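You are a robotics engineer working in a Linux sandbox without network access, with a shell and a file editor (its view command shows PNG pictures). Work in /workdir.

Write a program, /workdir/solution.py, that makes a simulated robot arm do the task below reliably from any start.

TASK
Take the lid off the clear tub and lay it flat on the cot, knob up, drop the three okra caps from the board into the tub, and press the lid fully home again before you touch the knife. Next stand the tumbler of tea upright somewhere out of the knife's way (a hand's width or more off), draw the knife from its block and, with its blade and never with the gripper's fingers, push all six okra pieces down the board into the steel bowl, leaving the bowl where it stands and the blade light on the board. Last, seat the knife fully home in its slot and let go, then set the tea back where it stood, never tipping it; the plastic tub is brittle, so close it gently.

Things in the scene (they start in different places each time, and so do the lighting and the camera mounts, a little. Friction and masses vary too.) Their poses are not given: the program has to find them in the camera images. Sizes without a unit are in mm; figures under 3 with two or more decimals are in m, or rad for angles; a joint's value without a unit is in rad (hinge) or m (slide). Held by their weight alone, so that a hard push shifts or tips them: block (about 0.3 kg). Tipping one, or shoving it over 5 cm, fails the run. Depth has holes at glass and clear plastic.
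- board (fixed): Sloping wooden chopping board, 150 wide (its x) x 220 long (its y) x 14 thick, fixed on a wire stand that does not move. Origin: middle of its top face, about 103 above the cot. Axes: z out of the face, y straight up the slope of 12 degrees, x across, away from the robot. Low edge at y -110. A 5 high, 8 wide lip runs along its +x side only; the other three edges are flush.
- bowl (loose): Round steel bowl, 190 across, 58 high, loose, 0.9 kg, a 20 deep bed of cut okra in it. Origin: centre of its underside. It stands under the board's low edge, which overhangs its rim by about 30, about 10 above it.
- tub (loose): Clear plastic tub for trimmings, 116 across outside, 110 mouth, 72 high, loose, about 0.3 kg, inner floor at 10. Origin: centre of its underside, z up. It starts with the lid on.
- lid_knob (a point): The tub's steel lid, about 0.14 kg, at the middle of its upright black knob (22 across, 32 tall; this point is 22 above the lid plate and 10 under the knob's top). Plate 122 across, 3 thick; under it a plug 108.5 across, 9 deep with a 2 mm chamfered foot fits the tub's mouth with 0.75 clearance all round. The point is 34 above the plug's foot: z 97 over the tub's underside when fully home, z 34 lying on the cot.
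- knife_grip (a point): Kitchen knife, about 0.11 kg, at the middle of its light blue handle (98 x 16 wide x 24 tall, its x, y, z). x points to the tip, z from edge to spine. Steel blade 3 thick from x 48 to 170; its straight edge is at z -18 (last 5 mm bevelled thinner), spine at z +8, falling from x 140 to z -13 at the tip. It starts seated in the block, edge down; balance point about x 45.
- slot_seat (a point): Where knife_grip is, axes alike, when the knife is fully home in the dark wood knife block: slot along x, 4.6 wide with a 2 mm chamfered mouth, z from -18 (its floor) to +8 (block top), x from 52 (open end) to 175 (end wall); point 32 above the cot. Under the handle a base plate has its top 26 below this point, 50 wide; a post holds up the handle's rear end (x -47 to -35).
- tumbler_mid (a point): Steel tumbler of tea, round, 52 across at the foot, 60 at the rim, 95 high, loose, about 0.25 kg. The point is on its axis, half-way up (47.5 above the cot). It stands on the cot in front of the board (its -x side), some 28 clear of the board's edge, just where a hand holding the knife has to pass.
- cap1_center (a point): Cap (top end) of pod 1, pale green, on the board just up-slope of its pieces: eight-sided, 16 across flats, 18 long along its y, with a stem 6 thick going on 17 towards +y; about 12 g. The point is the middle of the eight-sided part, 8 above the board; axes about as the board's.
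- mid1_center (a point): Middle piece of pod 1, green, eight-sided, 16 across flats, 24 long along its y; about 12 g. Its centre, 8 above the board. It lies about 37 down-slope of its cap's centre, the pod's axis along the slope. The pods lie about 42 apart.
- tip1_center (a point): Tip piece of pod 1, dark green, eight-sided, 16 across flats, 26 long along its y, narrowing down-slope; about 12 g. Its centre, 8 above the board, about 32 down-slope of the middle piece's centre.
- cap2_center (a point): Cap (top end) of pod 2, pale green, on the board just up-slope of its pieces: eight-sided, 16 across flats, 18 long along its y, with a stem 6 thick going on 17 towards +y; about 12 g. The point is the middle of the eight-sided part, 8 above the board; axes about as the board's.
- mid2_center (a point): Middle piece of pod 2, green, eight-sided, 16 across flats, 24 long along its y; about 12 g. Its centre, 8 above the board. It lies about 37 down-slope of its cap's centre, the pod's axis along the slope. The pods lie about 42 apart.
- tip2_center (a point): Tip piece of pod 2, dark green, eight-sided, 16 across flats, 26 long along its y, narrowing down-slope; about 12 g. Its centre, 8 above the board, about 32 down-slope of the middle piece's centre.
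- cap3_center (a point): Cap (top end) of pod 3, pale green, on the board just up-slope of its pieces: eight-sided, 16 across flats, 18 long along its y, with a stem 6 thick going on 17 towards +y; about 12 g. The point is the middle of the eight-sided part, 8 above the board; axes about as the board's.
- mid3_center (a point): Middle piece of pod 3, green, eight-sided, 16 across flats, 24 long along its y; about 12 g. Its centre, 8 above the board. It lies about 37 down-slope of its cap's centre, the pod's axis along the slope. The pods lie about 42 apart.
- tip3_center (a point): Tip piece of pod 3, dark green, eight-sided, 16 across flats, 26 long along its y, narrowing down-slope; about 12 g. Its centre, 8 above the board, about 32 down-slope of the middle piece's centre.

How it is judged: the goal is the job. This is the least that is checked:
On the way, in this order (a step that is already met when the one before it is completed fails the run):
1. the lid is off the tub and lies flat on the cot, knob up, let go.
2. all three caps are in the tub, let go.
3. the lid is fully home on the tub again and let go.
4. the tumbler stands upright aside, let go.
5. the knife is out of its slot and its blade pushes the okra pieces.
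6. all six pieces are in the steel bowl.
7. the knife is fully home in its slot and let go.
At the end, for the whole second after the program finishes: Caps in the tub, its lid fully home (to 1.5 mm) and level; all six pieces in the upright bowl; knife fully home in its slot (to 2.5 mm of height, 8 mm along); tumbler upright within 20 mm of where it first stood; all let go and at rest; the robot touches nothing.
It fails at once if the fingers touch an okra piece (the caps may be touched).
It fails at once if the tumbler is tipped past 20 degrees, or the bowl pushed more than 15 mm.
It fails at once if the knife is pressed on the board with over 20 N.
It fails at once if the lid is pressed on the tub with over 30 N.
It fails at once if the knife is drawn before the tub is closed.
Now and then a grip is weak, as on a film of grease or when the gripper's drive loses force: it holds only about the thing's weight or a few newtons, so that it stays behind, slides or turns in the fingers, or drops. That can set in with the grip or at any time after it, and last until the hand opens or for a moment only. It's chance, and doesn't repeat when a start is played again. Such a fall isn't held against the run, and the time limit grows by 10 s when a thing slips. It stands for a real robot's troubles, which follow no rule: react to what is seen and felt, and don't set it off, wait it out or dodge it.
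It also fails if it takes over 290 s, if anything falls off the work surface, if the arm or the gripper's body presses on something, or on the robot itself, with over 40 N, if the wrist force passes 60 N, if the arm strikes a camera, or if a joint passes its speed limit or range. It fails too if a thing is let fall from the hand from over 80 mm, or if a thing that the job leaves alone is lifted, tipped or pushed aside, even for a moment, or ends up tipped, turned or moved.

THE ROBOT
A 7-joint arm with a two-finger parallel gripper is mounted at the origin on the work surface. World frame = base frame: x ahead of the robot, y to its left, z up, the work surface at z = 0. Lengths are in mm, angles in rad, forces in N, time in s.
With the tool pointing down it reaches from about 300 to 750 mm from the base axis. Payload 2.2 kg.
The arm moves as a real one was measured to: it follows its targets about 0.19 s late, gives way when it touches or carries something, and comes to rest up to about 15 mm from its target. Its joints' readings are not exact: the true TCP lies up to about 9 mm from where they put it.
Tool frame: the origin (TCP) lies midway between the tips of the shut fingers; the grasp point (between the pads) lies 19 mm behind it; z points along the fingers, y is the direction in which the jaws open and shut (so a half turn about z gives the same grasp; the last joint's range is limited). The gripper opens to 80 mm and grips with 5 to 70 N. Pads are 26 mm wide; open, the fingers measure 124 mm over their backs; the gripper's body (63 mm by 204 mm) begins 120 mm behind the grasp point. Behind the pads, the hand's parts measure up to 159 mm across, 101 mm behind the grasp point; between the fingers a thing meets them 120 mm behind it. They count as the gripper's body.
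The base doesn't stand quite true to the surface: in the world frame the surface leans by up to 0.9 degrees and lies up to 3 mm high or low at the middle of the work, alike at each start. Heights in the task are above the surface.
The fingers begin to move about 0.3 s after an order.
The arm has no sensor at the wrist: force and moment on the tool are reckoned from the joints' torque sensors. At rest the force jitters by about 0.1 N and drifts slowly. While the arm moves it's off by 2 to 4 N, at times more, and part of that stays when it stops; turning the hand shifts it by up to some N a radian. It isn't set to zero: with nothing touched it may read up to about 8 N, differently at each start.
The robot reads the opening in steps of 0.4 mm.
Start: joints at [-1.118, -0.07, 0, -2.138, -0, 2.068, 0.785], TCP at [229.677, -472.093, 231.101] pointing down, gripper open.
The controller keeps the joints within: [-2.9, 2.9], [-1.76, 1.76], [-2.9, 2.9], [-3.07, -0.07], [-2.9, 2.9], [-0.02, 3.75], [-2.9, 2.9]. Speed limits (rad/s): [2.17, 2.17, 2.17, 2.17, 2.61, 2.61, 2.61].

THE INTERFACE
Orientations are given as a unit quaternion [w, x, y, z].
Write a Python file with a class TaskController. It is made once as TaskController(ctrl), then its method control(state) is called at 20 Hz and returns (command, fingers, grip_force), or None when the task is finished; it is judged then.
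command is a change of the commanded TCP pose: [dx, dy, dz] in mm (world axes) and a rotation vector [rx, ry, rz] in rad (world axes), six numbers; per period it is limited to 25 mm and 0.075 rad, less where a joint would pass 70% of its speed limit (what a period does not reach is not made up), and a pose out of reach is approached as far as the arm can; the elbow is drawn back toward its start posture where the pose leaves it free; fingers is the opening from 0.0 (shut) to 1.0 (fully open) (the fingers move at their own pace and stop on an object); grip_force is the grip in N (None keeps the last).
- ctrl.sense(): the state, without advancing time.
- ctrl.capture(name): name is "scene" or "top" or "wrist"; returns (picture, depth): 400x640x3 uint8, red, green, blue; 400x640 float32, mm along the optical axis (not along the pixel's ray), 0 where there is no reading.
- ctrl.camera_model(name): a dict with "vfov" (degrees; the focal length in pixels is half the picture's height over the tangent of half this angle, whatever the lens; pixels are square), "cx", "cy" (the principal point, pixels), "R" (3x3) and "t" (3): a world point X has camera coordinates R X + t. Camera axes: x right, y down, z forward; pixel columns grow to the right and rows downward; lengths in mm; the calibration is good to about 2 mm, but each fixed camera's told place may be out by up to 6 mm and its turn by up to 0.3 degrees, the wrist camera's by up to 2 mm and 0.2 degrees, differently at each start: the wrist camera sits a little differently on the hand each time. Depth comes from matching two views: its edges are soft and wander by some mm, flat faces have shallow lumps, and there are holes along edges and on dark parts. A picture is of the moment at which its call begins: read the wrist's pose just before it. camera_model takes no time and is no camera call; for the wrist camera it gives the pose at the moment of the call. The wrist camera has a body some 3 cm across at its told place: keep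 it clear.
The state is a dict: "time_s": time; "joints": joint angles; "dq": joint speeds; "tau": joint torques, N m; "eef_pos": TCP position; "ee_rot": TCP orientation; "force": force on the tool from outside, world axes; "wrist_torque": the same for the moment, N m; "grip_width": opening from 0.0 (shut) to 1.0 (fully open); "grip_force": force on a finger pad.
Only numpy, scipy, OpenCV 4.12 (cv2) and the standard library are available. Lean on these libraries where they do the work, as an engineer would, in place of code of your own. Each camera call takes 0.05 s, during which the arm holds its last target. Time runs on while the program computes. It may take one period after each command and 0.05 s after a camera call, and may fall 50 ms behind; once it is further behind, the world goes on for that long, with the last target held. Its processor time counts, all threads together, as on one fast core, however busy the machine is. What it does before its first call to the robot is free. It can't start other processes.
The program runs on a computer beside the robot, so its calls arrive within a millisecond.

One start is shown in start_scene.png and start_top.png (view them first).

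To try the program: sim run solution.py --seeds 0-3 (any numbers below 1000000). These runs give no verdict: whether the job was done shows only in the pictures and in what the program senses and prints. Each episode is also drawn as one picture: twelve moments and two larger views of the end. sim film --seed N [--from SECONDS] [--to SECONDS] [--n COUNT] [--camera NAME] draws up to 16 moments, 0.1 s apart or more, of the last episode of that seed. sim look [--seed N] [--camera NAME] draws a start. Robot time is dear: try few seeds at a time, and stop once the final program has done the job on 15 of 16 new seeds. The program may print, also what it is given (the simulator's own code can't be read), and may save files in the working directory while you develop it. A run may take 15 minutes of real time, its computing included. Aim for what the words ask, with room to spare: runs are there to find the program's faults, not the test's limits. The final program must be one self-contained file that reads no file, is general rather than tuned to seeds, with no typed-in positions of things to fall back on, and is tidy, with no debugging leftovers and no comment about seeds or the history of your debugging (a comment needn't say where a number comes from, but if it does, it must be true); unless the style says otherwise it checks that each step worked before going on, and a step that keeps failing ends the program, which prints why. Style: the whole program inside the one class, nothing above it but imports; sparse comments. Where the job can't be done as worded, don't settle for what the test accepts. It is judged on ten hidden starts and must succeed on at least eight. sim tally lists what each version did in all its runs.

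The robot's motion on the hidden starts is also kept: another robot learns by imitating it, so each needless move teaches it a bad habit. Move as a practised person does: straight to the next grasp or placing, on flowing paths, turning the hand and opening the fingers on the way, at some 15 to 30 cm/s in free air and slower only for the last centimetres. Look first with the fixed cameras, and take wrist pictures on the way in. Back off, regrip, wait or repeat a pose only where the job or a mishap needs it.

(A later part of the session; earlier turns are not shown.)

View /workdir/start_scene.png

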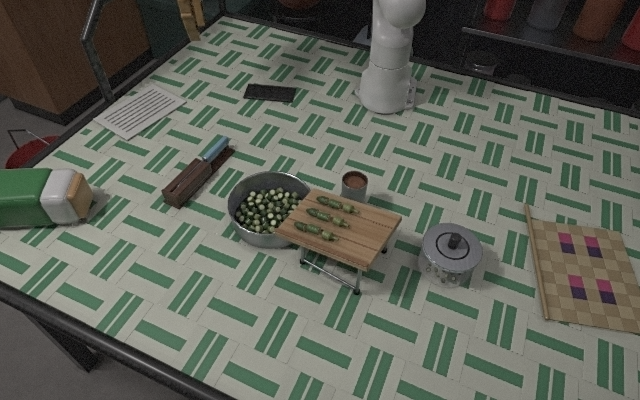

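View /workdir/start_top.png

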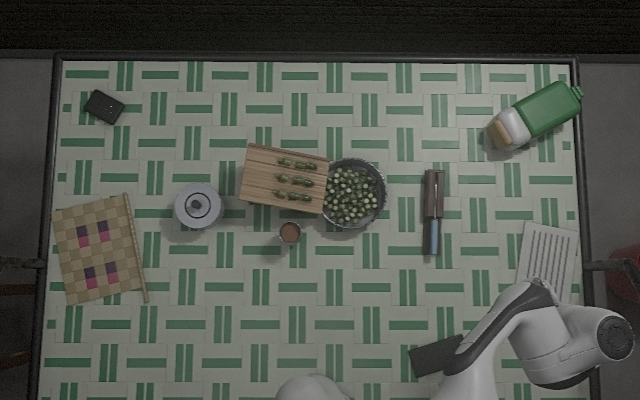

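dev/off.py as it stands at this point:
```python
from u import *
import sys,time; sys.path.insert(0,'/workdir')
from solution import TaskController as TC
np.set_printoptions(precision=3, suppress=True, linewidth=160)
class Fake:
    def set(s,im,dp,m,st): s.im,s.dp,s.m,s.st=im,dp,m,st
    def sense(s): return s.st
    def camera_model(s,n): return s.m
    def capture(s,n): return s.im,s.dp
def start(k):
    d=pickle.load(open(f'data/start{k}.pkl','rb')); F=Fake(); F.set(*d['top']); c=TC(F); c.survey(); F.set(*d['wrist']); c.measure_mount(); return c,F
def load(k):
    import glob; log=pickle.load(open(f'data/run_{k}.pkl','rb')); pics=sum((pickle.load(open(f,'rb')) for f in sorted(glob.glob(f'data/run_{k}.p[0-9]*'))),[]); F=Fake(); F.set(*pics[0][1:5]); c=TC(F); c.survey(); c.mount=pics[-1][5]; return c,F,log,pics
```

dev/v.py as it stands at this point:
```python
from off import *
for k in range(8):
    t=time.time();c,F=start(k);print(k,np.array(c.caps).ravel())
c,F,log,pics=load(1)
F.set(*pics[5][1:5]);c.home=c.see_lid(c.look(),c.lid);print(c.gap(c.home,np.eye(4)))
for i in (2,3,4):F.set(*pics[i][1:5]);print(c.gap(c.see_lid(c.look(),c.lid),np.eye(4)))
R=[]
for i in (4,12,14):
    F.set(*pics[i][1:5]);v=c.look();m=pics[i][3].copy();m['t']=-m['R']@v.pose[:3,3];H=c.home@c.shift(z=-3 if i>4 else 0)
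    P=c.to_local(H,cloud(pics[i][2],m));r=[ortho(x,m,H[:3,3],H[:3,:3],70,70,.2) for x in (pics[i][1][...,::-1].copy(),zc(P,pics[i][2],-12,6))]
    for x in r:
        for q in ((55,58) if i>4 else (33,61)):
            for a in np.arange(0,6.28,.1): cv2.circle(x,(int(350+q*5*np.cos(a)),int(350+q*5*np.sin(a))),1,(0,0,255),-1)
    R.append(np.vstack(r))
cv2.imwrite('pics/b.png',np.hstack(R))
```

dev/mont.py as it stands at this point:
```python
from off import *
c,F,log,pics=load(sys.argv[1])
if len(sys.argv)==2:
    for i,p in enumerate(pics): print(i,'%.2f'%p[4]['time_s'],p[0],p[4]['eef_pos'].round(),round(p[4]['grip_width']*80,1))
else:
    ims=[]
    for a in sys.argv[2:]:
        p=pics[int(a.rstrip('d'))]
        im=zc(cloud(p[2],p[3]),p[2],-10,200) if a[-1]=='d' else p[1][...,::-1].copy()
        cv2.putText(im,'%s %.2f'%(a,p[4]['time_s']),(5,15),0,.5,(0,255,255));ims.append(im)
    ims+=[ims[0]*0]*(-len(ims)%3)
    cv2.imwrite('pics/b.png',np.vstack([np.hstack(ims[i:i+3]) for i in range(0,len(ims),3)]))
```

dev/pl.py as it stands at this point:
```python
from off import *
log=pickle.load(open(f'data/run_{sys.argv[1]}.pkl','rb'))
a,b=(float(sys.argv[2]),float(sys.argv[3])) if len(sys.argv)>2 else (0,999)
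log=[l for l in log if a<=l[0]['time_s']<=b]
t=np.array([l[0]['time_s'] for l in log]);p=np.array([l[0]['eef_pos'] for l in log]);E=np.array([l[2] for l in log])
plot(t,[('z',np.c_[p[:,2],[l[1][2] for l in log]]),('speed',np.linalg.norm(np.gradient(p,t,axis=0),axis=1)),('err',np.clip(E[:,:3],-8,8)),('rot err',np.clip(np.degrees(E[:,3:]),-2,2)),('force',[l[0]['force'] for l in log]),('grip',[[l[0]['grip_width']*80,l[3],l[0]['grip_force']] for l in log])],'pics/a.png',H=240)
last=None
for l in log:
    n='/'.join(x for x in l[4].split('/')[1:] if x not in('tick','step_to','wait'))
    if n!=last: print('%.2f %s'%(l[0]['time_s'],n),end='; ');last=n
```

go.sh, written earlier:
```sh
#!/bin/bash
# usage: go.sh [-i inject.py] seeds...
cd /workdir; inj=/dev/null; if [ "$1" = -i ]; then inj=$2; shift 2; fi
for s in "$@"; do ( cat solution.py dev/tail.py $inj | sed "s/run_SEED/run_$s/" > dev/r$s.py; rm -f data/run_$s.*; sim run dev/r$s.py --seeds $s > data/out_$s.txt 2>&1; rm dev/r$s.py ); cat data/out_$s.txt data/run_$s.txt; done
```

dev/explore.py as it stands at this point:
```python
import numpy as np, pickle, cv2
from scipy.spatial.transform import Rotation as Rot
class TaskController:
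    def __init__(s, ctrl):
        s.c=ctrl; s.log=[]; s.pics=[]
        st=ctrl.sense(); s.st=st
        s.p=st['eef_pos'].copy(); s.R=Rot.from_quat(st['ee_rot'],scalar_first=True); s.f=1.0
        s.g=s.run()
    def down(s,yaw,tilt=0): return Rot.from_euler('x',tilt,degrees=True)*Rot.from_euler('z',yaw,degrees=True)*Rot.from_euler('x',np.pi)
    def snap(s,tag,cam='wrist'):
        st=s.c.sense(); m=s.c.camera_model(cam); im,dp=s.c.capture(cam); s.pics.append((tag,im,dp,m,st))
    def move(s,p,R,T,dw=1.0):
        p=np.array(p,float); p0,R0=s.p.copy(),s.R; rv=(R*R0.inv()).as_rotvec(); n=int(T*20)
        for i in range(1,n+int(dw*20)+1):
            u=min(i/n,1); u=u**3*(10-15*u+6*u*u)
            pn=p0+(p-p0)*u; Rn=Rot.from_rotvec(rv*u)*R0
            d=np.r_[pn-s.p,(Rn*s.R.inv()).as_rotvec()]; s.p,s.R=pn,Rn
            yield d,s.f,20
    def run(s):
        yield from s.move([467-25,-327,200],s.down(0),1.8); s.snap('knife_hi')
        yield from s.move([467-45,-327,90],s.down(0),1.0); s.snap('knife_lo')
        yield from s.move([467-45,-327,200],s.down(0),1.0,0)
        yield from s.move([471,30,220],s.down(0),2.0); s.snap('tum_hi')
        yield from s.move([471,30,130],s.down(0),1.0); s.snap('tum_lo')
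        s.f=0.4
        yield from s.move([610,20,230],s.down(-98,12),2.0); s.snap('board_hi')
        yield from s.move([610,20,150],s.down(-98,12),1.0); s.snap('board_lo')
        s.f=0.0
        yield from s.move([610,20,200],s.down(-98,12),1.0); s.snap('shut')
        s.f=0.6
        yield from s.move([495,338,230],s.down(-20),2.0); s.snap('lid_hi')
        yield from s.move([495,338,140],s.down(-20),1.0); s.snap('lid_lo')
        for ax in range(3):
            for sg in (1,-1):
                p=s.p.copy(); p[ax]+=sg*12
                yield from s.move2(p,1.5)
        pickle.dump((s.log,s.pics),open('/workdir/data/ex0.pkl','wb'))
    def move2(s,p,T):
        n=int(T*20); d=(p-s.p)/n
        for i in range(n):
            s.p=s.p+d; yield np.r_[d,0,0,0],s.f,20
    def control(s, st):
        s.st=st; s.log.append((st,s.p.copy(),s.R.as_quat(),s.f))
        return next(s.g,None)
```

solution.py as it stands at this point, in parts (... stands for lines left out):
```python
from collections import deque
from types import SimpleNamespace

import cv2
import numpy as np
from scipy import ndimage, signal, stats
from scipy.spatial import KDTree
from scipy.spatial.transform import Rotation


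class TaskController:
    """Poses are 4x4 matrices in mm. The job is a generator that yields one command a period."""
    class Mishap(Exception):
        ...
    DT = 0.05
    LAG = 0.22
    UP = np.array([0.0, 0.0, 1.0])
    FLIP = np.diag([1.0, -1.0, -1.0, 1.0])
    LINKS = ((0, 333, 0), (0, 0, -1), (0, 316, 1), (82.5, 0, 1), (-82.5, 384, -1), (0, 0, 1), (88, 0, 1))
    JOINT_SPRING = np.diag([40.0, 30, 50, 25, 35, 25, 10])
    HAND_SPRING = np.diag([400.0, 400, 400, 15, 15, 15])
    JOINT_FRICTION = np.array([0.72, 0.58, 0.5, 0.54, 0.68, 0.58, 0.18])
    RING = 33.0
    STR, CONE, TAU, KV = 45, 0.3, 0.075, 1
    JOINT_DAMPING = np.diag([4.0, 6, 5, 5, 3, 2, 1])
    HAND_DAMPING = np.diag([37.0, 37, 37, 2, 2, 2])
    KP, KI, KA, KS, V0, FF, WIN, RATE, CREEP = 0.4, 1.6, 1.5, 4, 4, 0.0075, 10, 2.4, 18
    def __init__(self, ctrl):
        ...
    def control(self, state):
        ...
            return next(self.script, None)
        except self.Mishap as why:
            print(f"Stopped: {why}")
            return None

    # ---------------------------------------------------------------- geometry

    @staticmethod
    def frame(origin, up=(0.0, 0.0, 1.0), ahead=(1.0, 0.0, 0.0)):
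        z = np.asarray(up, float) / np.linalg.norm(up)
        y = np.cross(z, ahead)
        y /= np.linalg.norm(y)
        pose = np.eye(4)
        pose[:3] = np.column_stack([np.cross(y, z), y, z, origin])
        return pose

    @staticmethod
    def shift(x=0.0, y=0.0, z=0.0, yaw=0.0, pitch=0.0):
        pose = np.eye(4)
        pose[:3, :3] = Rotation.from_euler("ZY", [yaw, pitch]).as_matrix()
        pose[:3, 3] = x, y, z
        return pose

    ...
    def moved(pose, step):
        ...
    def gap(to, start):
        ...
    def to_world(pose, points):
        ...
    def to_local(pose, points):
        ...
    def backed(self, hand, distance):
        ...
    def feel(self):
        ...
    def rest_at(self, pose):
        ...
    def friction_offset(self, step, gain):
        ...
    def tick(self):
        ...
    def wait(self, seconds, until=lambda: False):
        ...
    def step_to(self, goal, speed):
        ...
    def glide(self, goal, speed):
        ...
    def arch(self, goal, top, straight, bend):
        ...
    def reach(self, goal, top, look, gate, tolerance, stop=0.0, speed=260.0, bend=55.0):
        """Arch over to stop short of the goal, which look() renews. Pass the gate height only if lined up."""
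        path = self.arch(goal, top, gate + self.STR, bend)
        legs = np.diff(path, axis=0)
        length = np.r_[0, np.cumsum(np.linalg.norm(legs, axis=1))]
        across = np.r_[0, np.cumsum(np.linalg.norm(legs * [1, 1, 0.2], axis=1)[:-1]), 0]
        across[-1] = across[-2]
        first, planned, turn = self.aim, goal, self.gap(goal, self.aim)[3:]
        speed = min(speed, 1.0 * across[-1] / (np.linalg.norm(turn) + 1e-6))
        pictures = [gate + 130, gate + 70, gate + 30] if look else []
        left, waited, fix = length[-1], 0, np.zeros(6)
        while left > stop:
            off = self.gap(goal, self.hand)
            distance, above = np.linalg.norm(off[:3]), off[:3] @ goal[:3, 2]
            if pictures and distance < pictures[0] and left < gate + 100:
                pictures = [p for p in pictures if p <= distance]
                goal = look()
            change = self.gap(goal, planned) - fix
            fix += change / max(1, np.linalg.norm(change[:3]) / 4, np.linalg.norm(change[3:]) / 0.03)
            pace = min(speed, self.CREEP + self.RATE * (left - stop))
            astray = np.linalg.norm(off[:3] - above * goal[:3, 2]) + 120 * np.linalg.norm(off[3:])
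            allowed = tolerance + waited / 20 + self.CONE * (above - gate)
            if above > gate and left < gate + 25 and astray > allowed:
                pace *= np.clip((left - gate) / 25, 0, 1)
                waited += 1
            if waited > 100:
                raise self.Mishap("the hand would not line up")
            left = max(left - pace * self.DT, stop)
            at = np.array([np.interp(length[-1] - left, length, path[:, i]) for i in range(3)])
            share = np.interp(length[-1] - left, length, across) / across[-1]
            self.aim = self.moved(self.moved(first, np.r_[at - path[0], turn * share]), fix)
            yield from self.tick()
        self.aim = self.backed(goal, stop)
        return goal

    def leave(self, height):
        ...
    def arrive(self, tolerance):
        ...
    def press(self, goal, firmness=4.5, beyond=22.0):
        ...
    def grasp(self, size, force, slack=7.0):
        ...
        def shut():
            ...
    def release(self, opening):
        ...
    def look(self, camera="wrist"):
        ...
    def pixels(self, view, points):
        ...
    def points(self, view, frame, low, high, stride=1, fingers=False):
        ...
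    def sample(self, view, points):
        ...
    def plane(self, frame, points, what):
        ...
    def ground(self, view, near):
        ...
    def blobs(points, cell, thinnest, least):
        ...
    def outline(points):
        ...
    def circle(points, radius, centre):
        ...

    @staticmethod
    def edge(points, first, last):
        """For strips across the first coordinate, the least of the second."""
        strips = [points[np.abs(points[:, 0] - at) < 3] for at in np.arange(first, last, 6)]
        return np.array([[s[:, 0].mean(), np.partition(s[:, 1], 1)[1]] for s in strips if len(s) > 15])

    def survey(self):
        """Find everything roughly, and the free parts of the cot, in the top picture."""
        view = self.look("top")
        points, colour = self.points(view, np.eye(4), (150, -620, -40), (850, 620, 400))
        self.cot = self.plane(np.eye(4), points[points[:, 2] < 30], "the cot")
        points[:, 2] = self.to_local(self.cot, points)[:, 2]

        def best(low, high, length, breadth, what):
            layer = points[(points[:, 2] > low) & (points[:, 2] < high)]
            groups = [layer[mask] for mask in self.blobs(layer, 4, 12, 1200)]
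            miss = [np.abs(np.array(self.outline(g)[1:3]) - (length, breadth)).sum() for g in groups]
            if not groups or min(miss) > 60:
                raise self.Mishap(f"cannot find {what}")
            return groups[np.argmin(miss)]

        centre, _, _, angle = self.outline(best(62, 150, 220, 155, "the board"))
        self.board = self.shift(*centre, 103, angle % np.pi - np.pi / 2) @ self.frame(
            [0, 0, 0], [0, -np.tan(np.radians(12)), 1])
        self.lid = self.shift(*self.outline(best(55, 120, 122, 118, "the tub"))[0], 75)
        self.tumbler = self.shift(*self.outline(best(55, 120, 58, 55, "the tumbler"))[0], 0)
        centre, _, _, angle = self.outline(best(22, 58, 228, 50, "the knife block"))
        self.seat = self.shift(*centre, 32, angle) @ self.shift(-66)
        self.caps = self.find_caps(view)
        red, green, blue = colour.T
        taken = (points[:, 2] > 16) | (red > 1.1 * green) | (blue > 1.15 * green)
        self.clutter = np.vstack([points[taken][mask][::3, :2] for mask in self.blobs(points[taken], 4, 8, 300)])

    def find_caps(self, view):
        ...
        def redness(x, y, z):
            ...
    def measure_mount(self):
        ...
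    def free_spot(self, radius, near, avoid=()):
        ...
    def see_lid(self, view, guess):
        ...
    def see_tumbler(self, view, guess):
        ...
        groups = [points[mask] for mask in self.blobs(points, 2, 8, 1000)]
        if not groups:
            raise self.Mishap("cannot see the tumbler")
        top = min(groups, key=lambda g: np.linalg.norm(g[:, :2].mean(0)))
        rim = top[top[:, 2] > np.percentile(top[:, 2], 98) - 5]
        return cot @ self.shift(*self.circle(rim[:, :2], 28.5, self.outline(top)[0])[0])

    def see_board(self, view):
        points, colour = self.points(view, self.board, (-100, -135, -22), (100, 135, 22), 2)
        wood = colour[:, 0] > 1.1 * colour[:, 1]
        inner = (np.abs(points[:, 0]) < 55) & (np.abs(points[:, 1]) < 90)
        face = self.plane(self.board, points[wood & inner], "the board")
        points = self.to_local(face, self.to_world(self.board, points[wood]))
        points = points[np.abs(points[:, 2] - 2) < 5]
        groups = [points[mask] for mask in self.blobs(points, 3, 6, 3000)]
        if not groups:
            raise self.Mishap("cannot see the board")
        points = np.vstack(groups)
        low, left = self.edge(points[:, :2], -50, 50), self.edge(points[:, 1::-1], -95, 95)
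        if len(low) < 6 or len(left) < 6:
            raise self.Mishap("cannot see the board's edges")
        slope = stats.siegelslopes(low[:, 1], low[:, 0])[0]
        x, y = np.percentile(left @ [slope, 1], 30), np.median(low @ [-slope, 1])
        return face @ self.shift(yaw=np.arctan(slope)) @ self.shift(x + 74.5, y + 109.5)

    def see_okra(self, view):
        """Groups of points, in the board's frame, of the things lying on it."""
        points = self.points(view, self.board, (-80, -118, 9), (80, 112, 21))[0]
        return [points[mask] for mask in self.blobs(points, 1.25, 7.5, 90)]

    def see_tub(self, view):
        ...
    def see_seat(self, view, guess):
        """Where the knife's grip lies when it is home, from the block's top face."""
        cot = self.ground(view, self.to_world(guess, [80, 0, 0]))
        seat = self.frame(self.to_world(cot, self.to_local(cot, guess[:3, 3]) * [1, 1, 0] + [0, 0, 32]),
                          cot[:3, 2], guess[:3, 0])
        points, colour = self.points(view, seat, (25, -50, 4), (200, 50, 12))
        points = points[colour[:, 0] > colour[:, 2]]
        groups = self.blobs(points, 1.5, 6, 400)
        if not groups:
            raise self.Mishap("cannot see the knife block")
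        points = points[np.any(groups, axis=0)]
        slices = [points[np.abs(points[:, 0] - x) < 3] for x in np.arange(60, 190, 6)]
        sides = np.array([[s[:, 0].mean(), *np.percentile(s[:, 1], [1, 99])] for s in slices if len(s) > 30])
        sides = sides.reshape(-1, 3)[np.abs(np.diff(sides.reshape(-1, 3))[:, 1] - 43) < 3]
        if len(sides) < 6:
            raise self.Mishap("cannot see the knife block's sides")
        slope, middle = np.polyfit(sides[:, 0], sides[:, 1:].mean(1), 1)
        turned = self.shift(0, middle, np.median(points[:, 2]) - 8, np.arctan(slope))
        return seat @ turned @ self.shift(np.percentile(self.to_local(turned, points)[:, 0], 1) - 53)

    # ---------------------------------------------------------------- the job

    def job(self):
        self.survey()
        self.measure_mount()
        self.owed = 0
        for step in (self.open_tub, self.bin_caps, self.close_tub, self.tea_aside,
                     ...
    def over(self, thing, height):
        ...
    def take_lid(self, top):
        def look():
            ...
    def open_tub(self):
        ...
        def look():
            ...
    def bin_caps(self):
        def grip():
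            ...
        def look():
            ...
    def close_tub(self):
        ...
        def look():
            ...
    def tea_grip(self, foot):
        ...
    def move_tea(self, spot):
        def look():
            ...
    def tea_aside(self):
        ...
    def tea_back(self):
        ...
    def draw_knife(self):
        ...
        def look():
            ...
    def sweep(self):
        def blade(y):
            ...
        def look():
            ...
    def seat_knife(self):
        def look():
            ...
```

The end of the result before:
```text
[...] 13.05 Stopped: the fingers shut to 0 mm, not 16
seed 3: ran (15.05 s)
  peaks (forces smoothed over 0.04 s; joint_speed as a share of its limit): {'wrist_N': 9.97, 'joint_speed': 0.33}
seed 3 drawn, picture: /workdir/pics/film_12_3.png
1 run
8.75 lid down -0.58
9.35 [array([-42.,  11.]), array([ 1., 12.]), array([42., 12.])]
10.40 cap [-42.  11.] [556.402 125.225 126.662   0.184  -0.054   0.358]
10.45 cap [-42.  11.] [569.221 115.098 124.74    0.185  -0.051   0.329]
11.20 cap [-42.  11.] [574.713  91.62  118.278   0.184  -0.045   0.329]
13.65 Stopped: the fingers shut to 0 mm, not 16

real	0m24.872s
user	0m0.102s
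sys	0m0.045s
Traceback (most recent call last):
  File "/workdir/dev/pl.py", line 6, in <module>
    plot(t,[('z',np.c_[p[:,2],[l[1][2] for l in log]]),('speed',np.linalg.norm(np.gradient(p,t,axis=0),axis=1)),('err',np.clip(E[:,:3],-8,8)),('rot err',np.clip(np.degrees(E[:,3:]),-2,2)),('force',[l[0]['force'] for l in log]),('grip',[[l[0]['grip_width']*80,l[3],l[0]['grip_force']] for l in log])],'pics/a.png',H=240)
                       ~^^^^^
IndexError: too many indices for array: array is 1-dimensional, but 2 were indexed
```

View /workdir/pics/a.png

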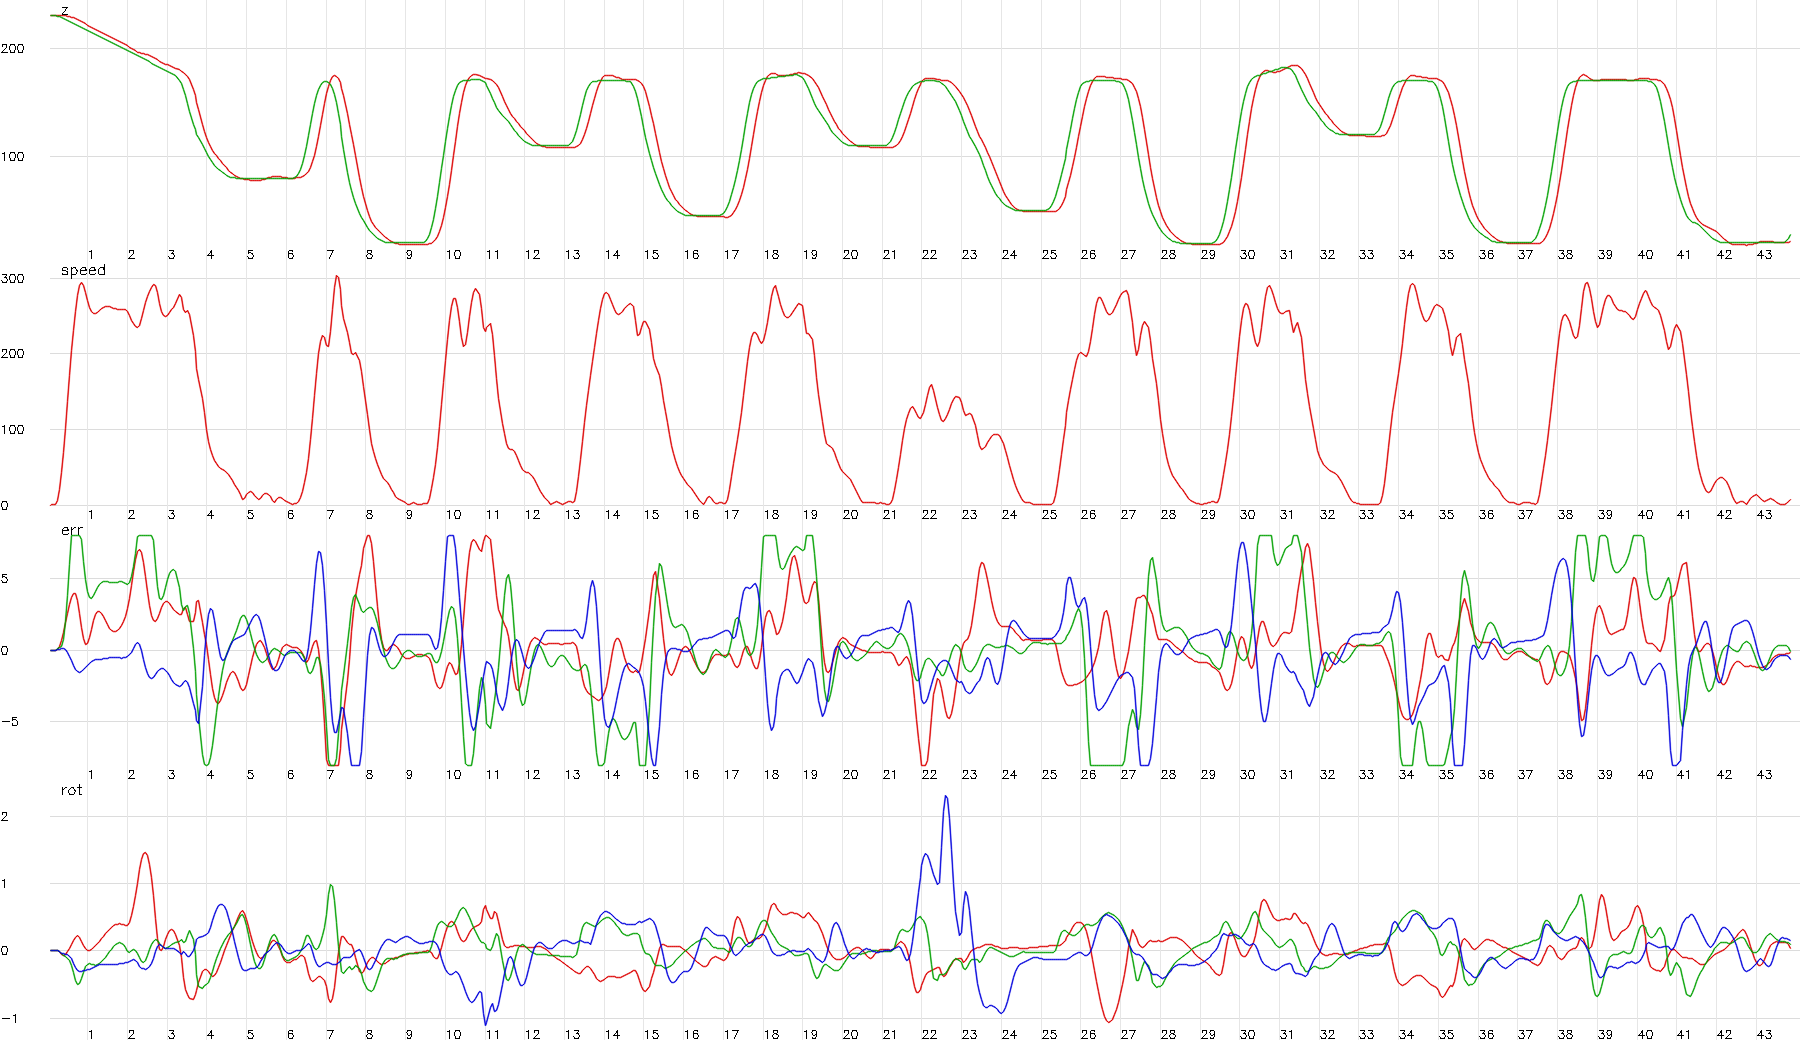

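```bash
cd /workdir; python3 - <<'E'
s=open('solution.py').read()
a=s.index("    @staticmethod\n    def edge(");b=s.index("    def survey(")
s=s[:a]+'''    def fit_edges(self, view, face, marks, what):
        """Slide a face in its plane so that its marks (x, y, outward x, y) lie where the depth drops away."""
        steps = np.arange(-32, 32, 0.5)
        lines = marks[:, None, :2] + marks[:, None, 2:] * steps[:, None]
        world = self.to_world(face, np.dstack([lines, np.zeros(lines.shape[:2])]))
        depth = cv2.remap(view.depth, self.pixels(view, world).astype(np.float32), None, cv2.INTER_NEAREST)
        height = np.where(depth > 0, self.to_local(view.pose, world)[..., 2] - depth, np.nan)
        on, under, over = (height > -5) & (height < 7), height < -12, height > 7

        def count(mask, first, last):
            total = np.cumsum(mask, axis=1)
            return np.roll(total, -last, axis=1) - np.roll(total, 1 - first, axis=1)

        edge = (on & (count(on, -9, 0) > 6) & (count(on | over, 1, 14) == 0) & (count(under, 1, 14) > 3)
                & (np.abs(steps) < 24))
        found = edge.any(1)
        if found.sum() < 10:
            raise self.Mishap(f"cannot see the edges of {what}")
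        offset = steps[np.where(edge, np.abs(steps), 99).argmin(1)][found] + 0.25
        x, y, nx, ny = marks[found].T
        terms = np.column_stack([nx, ny, (x * ny - y * nx) / 100])
        fit = np.zeros(3)
        for scale in (30, 8, 4, 2, 1, 1):
            weighted = terms.T / (1 + ((offset - terms @ fit) / scale) ** 2)
            fit = np.linalg.solve(weighted @ terms + 0.03 * np.eye(3), weighted @ offset)
        self.dbg = found.sum(), np.median(np.abs(offset - terms @ fit)), np.median(offset - terms @ fit)
        return face @ self.shift(fit[0], fit[1], 0, fit[2] / 100)

'''+s[b:]
a=s.index("    def see_board(");b=s.index("    def see_okra(")
s=s[:a]+'''    def see_board(self, view):
        points, colour = self.points(view, self.board, (-60, -100, -22), (55, 100, 22), 3)
        face = self.plane(self.board, points[colour[:, 0] > 1.08 * colour[:, 1]], "the board")
        marks = [(75 * side, y, side, 0) for side in (-1, 1) for y in range(-90, 91, 9)]
        marks += [(x, 110 * side, 0, side) for side in (-1, 1) for x in range(-54, 55, 6)]
        return self.fit_edges(view, face, np.array(marks), "the board")

'''+s[b:]
a=s.index("        points, colour = self.points(view, seat, (25");b=s.index("    # ---------------------------------------------------------------- the job")
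s=s[:a]+'''        points, colour = self.points(view, seat, (60, -35, 3), (170, 35, 13), 2)
        top = points[colour[:, 0] > colour[:, 2], 2]
        if len(top) < 60:
            raise self.Mishap("cannot see the knife block")
        marks = [(x, 22 * side, 0, side) for side in (-1, 1) for x in range(60, 176, 4)]
        marks += [(52, y * side, -1, 0) for side in (-1, 1) for y in range(10, 20, 2)]
        face = seat @ self.shift(z=np.median(top))
        for _ in range(2):
            face = self.fit_edges(view, face, np.array(marks), "the knife block")
        return face @ self.shift(z=-8)

'''+s[b:]
s=s.replace("ndimage, signal, stats","ndimage, signal")
open('solution.py','w').write(s)
E
cat > dev/v.py <<'E'
from off import *
for k in (1,2,3):
  c,F,log,pics=load(k)
  for i,p in enumerate(pics):
    if 'bin_caps' in p[0]:
        F.set(*p[1:5]);v=c.look()
        try: c.board=c.see_board(v);print(k,i,p[4]['eef_pos'].round(),c.gap(c.board,np.eye(4)),np.array(c.dbg))
        except Exception as e: print(e)
c,F=start(0)
for p in pickle.load(open('data/ex0.pkl','rb'))[1]:
    F.set(*p[1:]);t=time.time();v=c.look();n=p[0][:3]
    if n=='kni': r=c.seat=c.see_seat(v,c.seat)
    elif n=='lid': continue
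    else: r=c.board=c.see_board(v)
    print(p[0],c.gap(r,np.eye(4)),round(time.time()-t,3),np.array(c.dbg))
E
python3 dev/v.py; python3 dev/mont.py 3 9 10 11
```

View /workdir/pics/b.png

```text
1 9 [519. -31. 170.] [609.609  82.202 105.573   0.183  -0.      0.132] [41.     0.376  0.045]
1 10 [555.  57. 164.] [608.877  83.818 107.219   0.185  -0.002   0.133] [61.     0.329 -0.305]
1 11 [573.  81. 150.] [608.534  83.78  107.525   0.185  -0.004   0.142] [57.     0.47  -0.363]
2 9 [500. -59. 179.] [593.96   42.049 107.383   0.189  -0.029  -0.139] [41.     0.63  -0.187]
2 10 [556.  40. 170.] [595.159  44.989 109.1     0.187  -0.031  -0.134] [58.     0.95  -0.876]
2 11 [570.  50. 156.] [595.278  45.332 109.175   0.186  -0.034  -0.128] [57.     0.723 -0.723]
3 9 [456. 155. 176.] [588.434  38.151 110.639   0.189  -0.021   0.014] [43.     0.494  0.128]
3 10 [462. 144. 178.] [588.526  38.28  110.429   0.189  -0.021   0.016] [46.     0.269  0.196]
3 11 [531.  69. 155.] [587.449  40.757 108.852   0.188  -0.015   0.018] [61.     0.566 -0.564]
knife_hi [ 404.363 -323.775   38.994   -0.022   -0.006   -0.086] 0.005 [68.     0.45  -0.299]
knife_lo [ 406.399 -321.145   38.282   -0.019   -0.007   -0.085] 0.005 [68.     0.295  0.097]
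tum_hi [613.829  41.287 110.424   0.188  -0.038  -0.159] 0.003 [54.     0.757 -0.674]
tum_lo [613.619  43.897 109.957   0.191  -0.036  -0.158] 0.003 [41.     0.386 -0.351]
board_hi [614.28   41.123 109.331   0.183  -0.041  -0.149] 0.003 [57.     1.001 -0.879]
board_lo [614.125  42.56  109.015   0.185  -0.039  -0.156] 0.003 [47.     0.746 -0.746]
shut [613.96   41.874 109.241   0.185  -0.039  -0.151] 0.003 [54.     0.937 -0.937]
```

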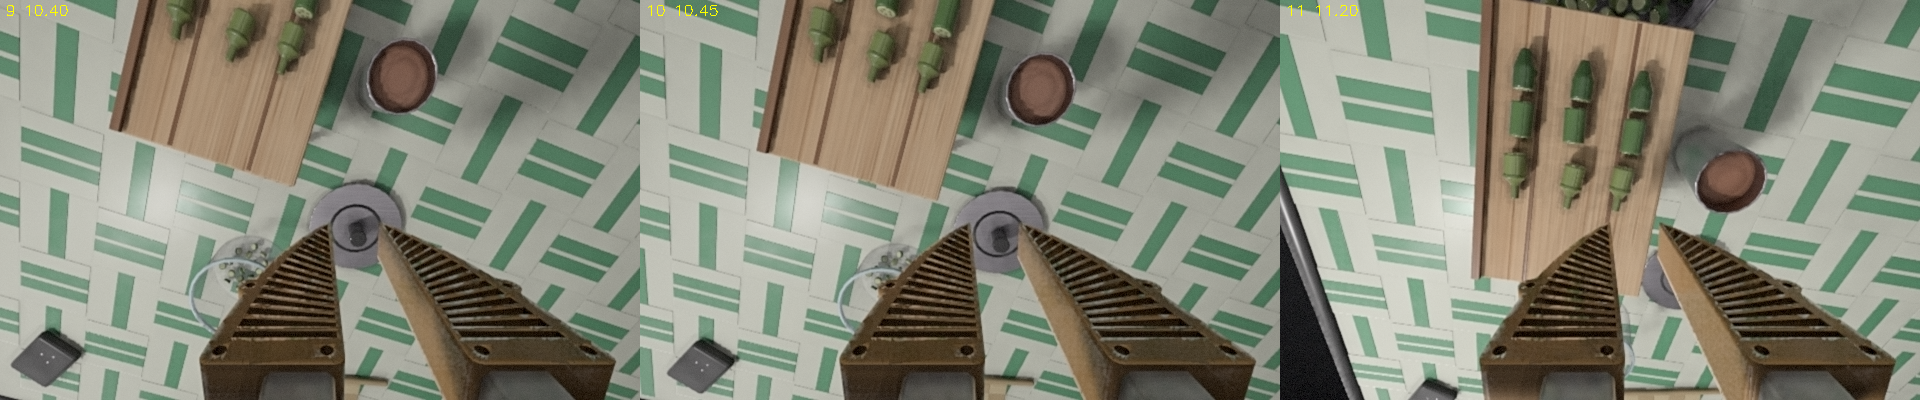

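```bash
cd /workdir; sed -i 's/if pictures and distance < pictures\[0\] and left < gate + 100:/if pictures and distance < pictures[0] and left < gate + 130 and self.state["time_s"] - self.watched > 0.2:/' solution.py; time dev/go.sh 1 2 3; python3 dev/pl.py 1 32 80
```

View /workdir/pics/a.png

```text
seed 1: ran (40.35 s)
  peaks (forces smoothed over 0.04 s; joint_speed as a share of its limit): {'wrist_N': 10.55, 'joint_speed': 0.39}
seed 1 drawn, picture: /workdir/pics/film_15_1.png
1 run
6.60 lid down -0.55
7.20 [array([-43.,   9.]), array([-2., 11.]), array([43.,  9.])]
8.80 cap [-43.   9.] [609.38   82.213 105.621   0.185  -0.001   0.134]
9.05 cap [-43.   9.] [608.996  83.131 106.641   0.184  -0.002   0.135]
9.35 cap [-43.934   3.525] [608.801  84.038 107.467   0.185  -0.003   0.137]
12.95 tub [ 0.282 -2.097] 687 1.22 1.09
13.35 tub [-0.251  0.476] 554 0.73 1.11
13.55 tub [0.9   0.168] 813 0.46 1.11
16.60 cap [-3.085  6.393] [609.599  81.334 105.133   0.183   0.      0.128]
16.95 cap [-6.342 14.145] [608.457  82.932 106.677   0.184  -0.004   0.14 ]
17.20 cap [-2.48   6.893] [608.431  83.404 107.369   0.184  -0.004   0.145]
20.90 tub [-0.852 -0.927] 603 1.09 1.16
21.25 tub [0.046 0.645] 480 0.56 0.97
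21.50 tub [0.752 0.339] 794 0.38 1.04
24.60 cap [43.985  2.948] [610.36   81.105 105.241   0.183  -0.002   0.134]
24.90 cap [43.985  2.948] [608.887  82.928 106.561   0.183  -0.003   0.137]
25.15 cap [43.606  4.007] [609.33   83.243 107.256   0.182  -0.002   0.124]
28.90 tub [-0.848 -0.959] 655 1.18 1.12
29.25 tub [0.12  0.513] 490 0.57 1.13
29.50 tub [0.623 0.495] 774 0.45 1.07
34.70 in hand [-2.092 -0.43   7.648  0.001 -0.005 -0.   ]
35.10 in hand [-2.179 -0.474  7.734  0.002 -0.005 -0.   ]
35.45 in hand [-2.207 -0.469  7.795  0.002 -0.002 -0.   ]
36.75 lid home 5.18 [ 0.196 -0.744  5.356 -0.047 -0.004 -0.   ]
38.90 Stopped: cannot see the tumbler
seed 2: ran (31.82 s, 0.07 s of it while the program computed)
  peaks (forces smoothed over 0.04 s; joint_speed as a share of its limit): {'wrist_N': 9.83, 'joint_speed': 0.35}
seed 2 drawn, picture: /workdir/pics/film_17_2.png
1 run
6.85 lid down -1.16
7.45 [array([-40.,  12.]), array([ 3., 12.]), array([42., 10.])]
9.00 cap [-40.  12.] [593.96   42.049 107.383   0.189  -0.029  -0.139]
9.30 cap [-40.  12.] [595.521  44.376 108.652   0.187  -0.029  -0.142]
9.55 cap [-41.623   2.235] [595.738  45.344 109.192   0.188  -0.032  -0.133]
13.15 tub [-1.016 -1.353] 752 0.92 0.90
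13.55 tub [ 0.347 -0.323] 538 0.52 0.90
13.80 tub [0.827 0.307] 849 0.35 0.98
16.55 cap [-2.172  8.225] [596.987  41.794 107.014   0.184  -0.029  -0.153]
16.85 cap [3.157 5.725] [595.207  44.147 108.425   0.185  -0.032  -0.128]
17.10 cap [1.815 6.378] [595.328  44.976 108.964   0.186  -0.032  -0.128]
20.45 tub [-1.133 -0.276] 754 0.88 0.90
20.80 tub [ 0.137 -0.169] 529 0.45 0.85
21.05 tub [0.901 0.341] 860 0.35 1.05
23.80 cap [40.849  5.13 ] [598.304  41.84  106.938   0.184  -0.031  -0.144]
24.10 cap [40.849  5.13 ] [595.854  43.917 108.221   0.184  -0.032  -0.138]
24.35 cap [38.731  6.001] [597.204  44.835 108.934   0.185  -0.032  -0.156]
28.10 tub [-1.282 -0.105] 780 0.89 0.91
28.50 tub [ 0.428 -0.127] 509 0.44 0.99
28.75 tub [0.795 0.339] 787 0.32 0.98
30.30 Stopped: cannot see the lid
seed 3: ran (69.38 s, 0.07 s of it while the program computed)
  peaks (forces smoothed over 0.04 s; joint_speed as a share of its limit): {'wrist_N': 13.32, 'joint_speed': 0.54}
seed 3 drawn, picture: /workdir/pics/film_16_3.png
1 run
8.90 lid down -1.51
9.50 [array([-42.,  11.]), array([ 1., 12.]), array([42., 12.])]
10.55 cap [-42.007   5.325] [588.382  38.187 110.606   0.19   -0.022   0.016]
10.90 cap [-41.618   4.387] [587.86   38.579 109.006   0.187  -0.018   0.013]
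11.20 cap [-41.449   2.611] [587.361  40.47  108.369   0.187  -0.016   0.018]
14.30 tub [ 1.404 -4.699] 252 0.12 1.53
14.70 tub [-0.193  1.687] 528 0.36 1.01
14.90 tub [-0.593  0.69 ] 810 0.42 1.18
17.35 cap [-3.652  8.193] [588.509  38.591 110.497   0.187  -0.021   0.021]
17.65 cap [-3.281 10.021] [587.464  37.162 109.031   0.186  -0.019   0.021]
18.00 cap [-3.057  6.391] [586.774  40.578 108.46    0.186  -0.016   0.022]
21.05 tub [ 0.706 -2.545] 198 0.01 1.04
21.45 tub [0.001 1.718] 574 0.45 1.18
21.70 tub [-0.894  1.038] 825 0.46 1.13
24.15 cap [41.219  7.29 ] [588.027  38.196 110.062   0.189  -0.02    0.023]
24.40 cap [41.925  8.004] [587.364  37.134 108.98    0.186  -0.019   0.019]
24.75 cap [41.546  4.241] [587.119  40.136 108.365   0.185  -0.015   0.013]
27.85 tub [ 0.656 -5.577] 67 0.05 0.73
28.30 tub [-0.032  4.447] 534 0.33 1.11
28.55 tub [-0.761  1.287] 759 0.37 0.98
33.65 in hand [-3.171 -1.064  7.654  0.002 -0.003 -0.   ]
34.05 in hand [-3.173 -0.954  7.718  0.003 -0.001 -0.   ]
34.40 in hand [-3.115 -0.865  7.704  0.001 -0.003 -0.   ]
35.90 lid home -0.26 [-1.056  0.738 -0.021  0.001  0.002 -0.   ]
37.60 tea [456.345  34.362   5.126]
37.90 tea [456.076  33.425   4.515]
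38.20 tea [455.381  33.463   3.96 ]
42.65 tea down 1.41
45.60 seat [ 437.362 -361.787   39.618   -0.021   -0.007    0.07 ]
45.95 seat [ 437.811 -362.184   39.102   -0.021   -0.004    0.069]
46.20 seat [ 437.785 -361.36    38.981   -0.021   -0.005    0.066]
48.25 seat [ 439.445 -361.134   38.797   -0.019   -0.006    0.072]
48.25 knife in hand [-21.933  -0.543 -11.785   0.      0.002  -0.001]
50.95 sweep -0.03 6 [585.634  37.421 106.117] -52.04 47.20
51.20 sweep -1.47 6 [585.681  38.598 107.109] -53.03 47.63
51.45 sweep -0.77 6 [586.03   39.376 107.621] -52.34 47.53
56.10 seat [ 436.828 -362.642   39.696   -0.023   -0.005    0.064]
56.50 seat [ 437.1   -363.321   39.17    -0.022   -0.004    0.071]
56.80 seat [ 438.354 -362.43    39.098   -0.022   -0.005    0.07 ]
58.80 knife home -0.56
61.50 tea [347.971 136.747  -0.166]
61.80 tea [361.372 142.367   0.818]
62.10 tea [349.023 139.159   1.302]
66.55 tea down -1.41
32.00 close_tub/take_lid/reach; 32.45 close_tub/take_lid/arrive; 32.90 close_tub/take_lid/grasp; 33.70 close_tub/reach; 35.85 close_tub/press; 36.75 close_tub/release; 37.20 close_tub/glide; 37.35 tea_aside/move_tea/reach; 38.90 ; 

real	1m59.125s
user	0m0.111s
sys	0m0.047s
```

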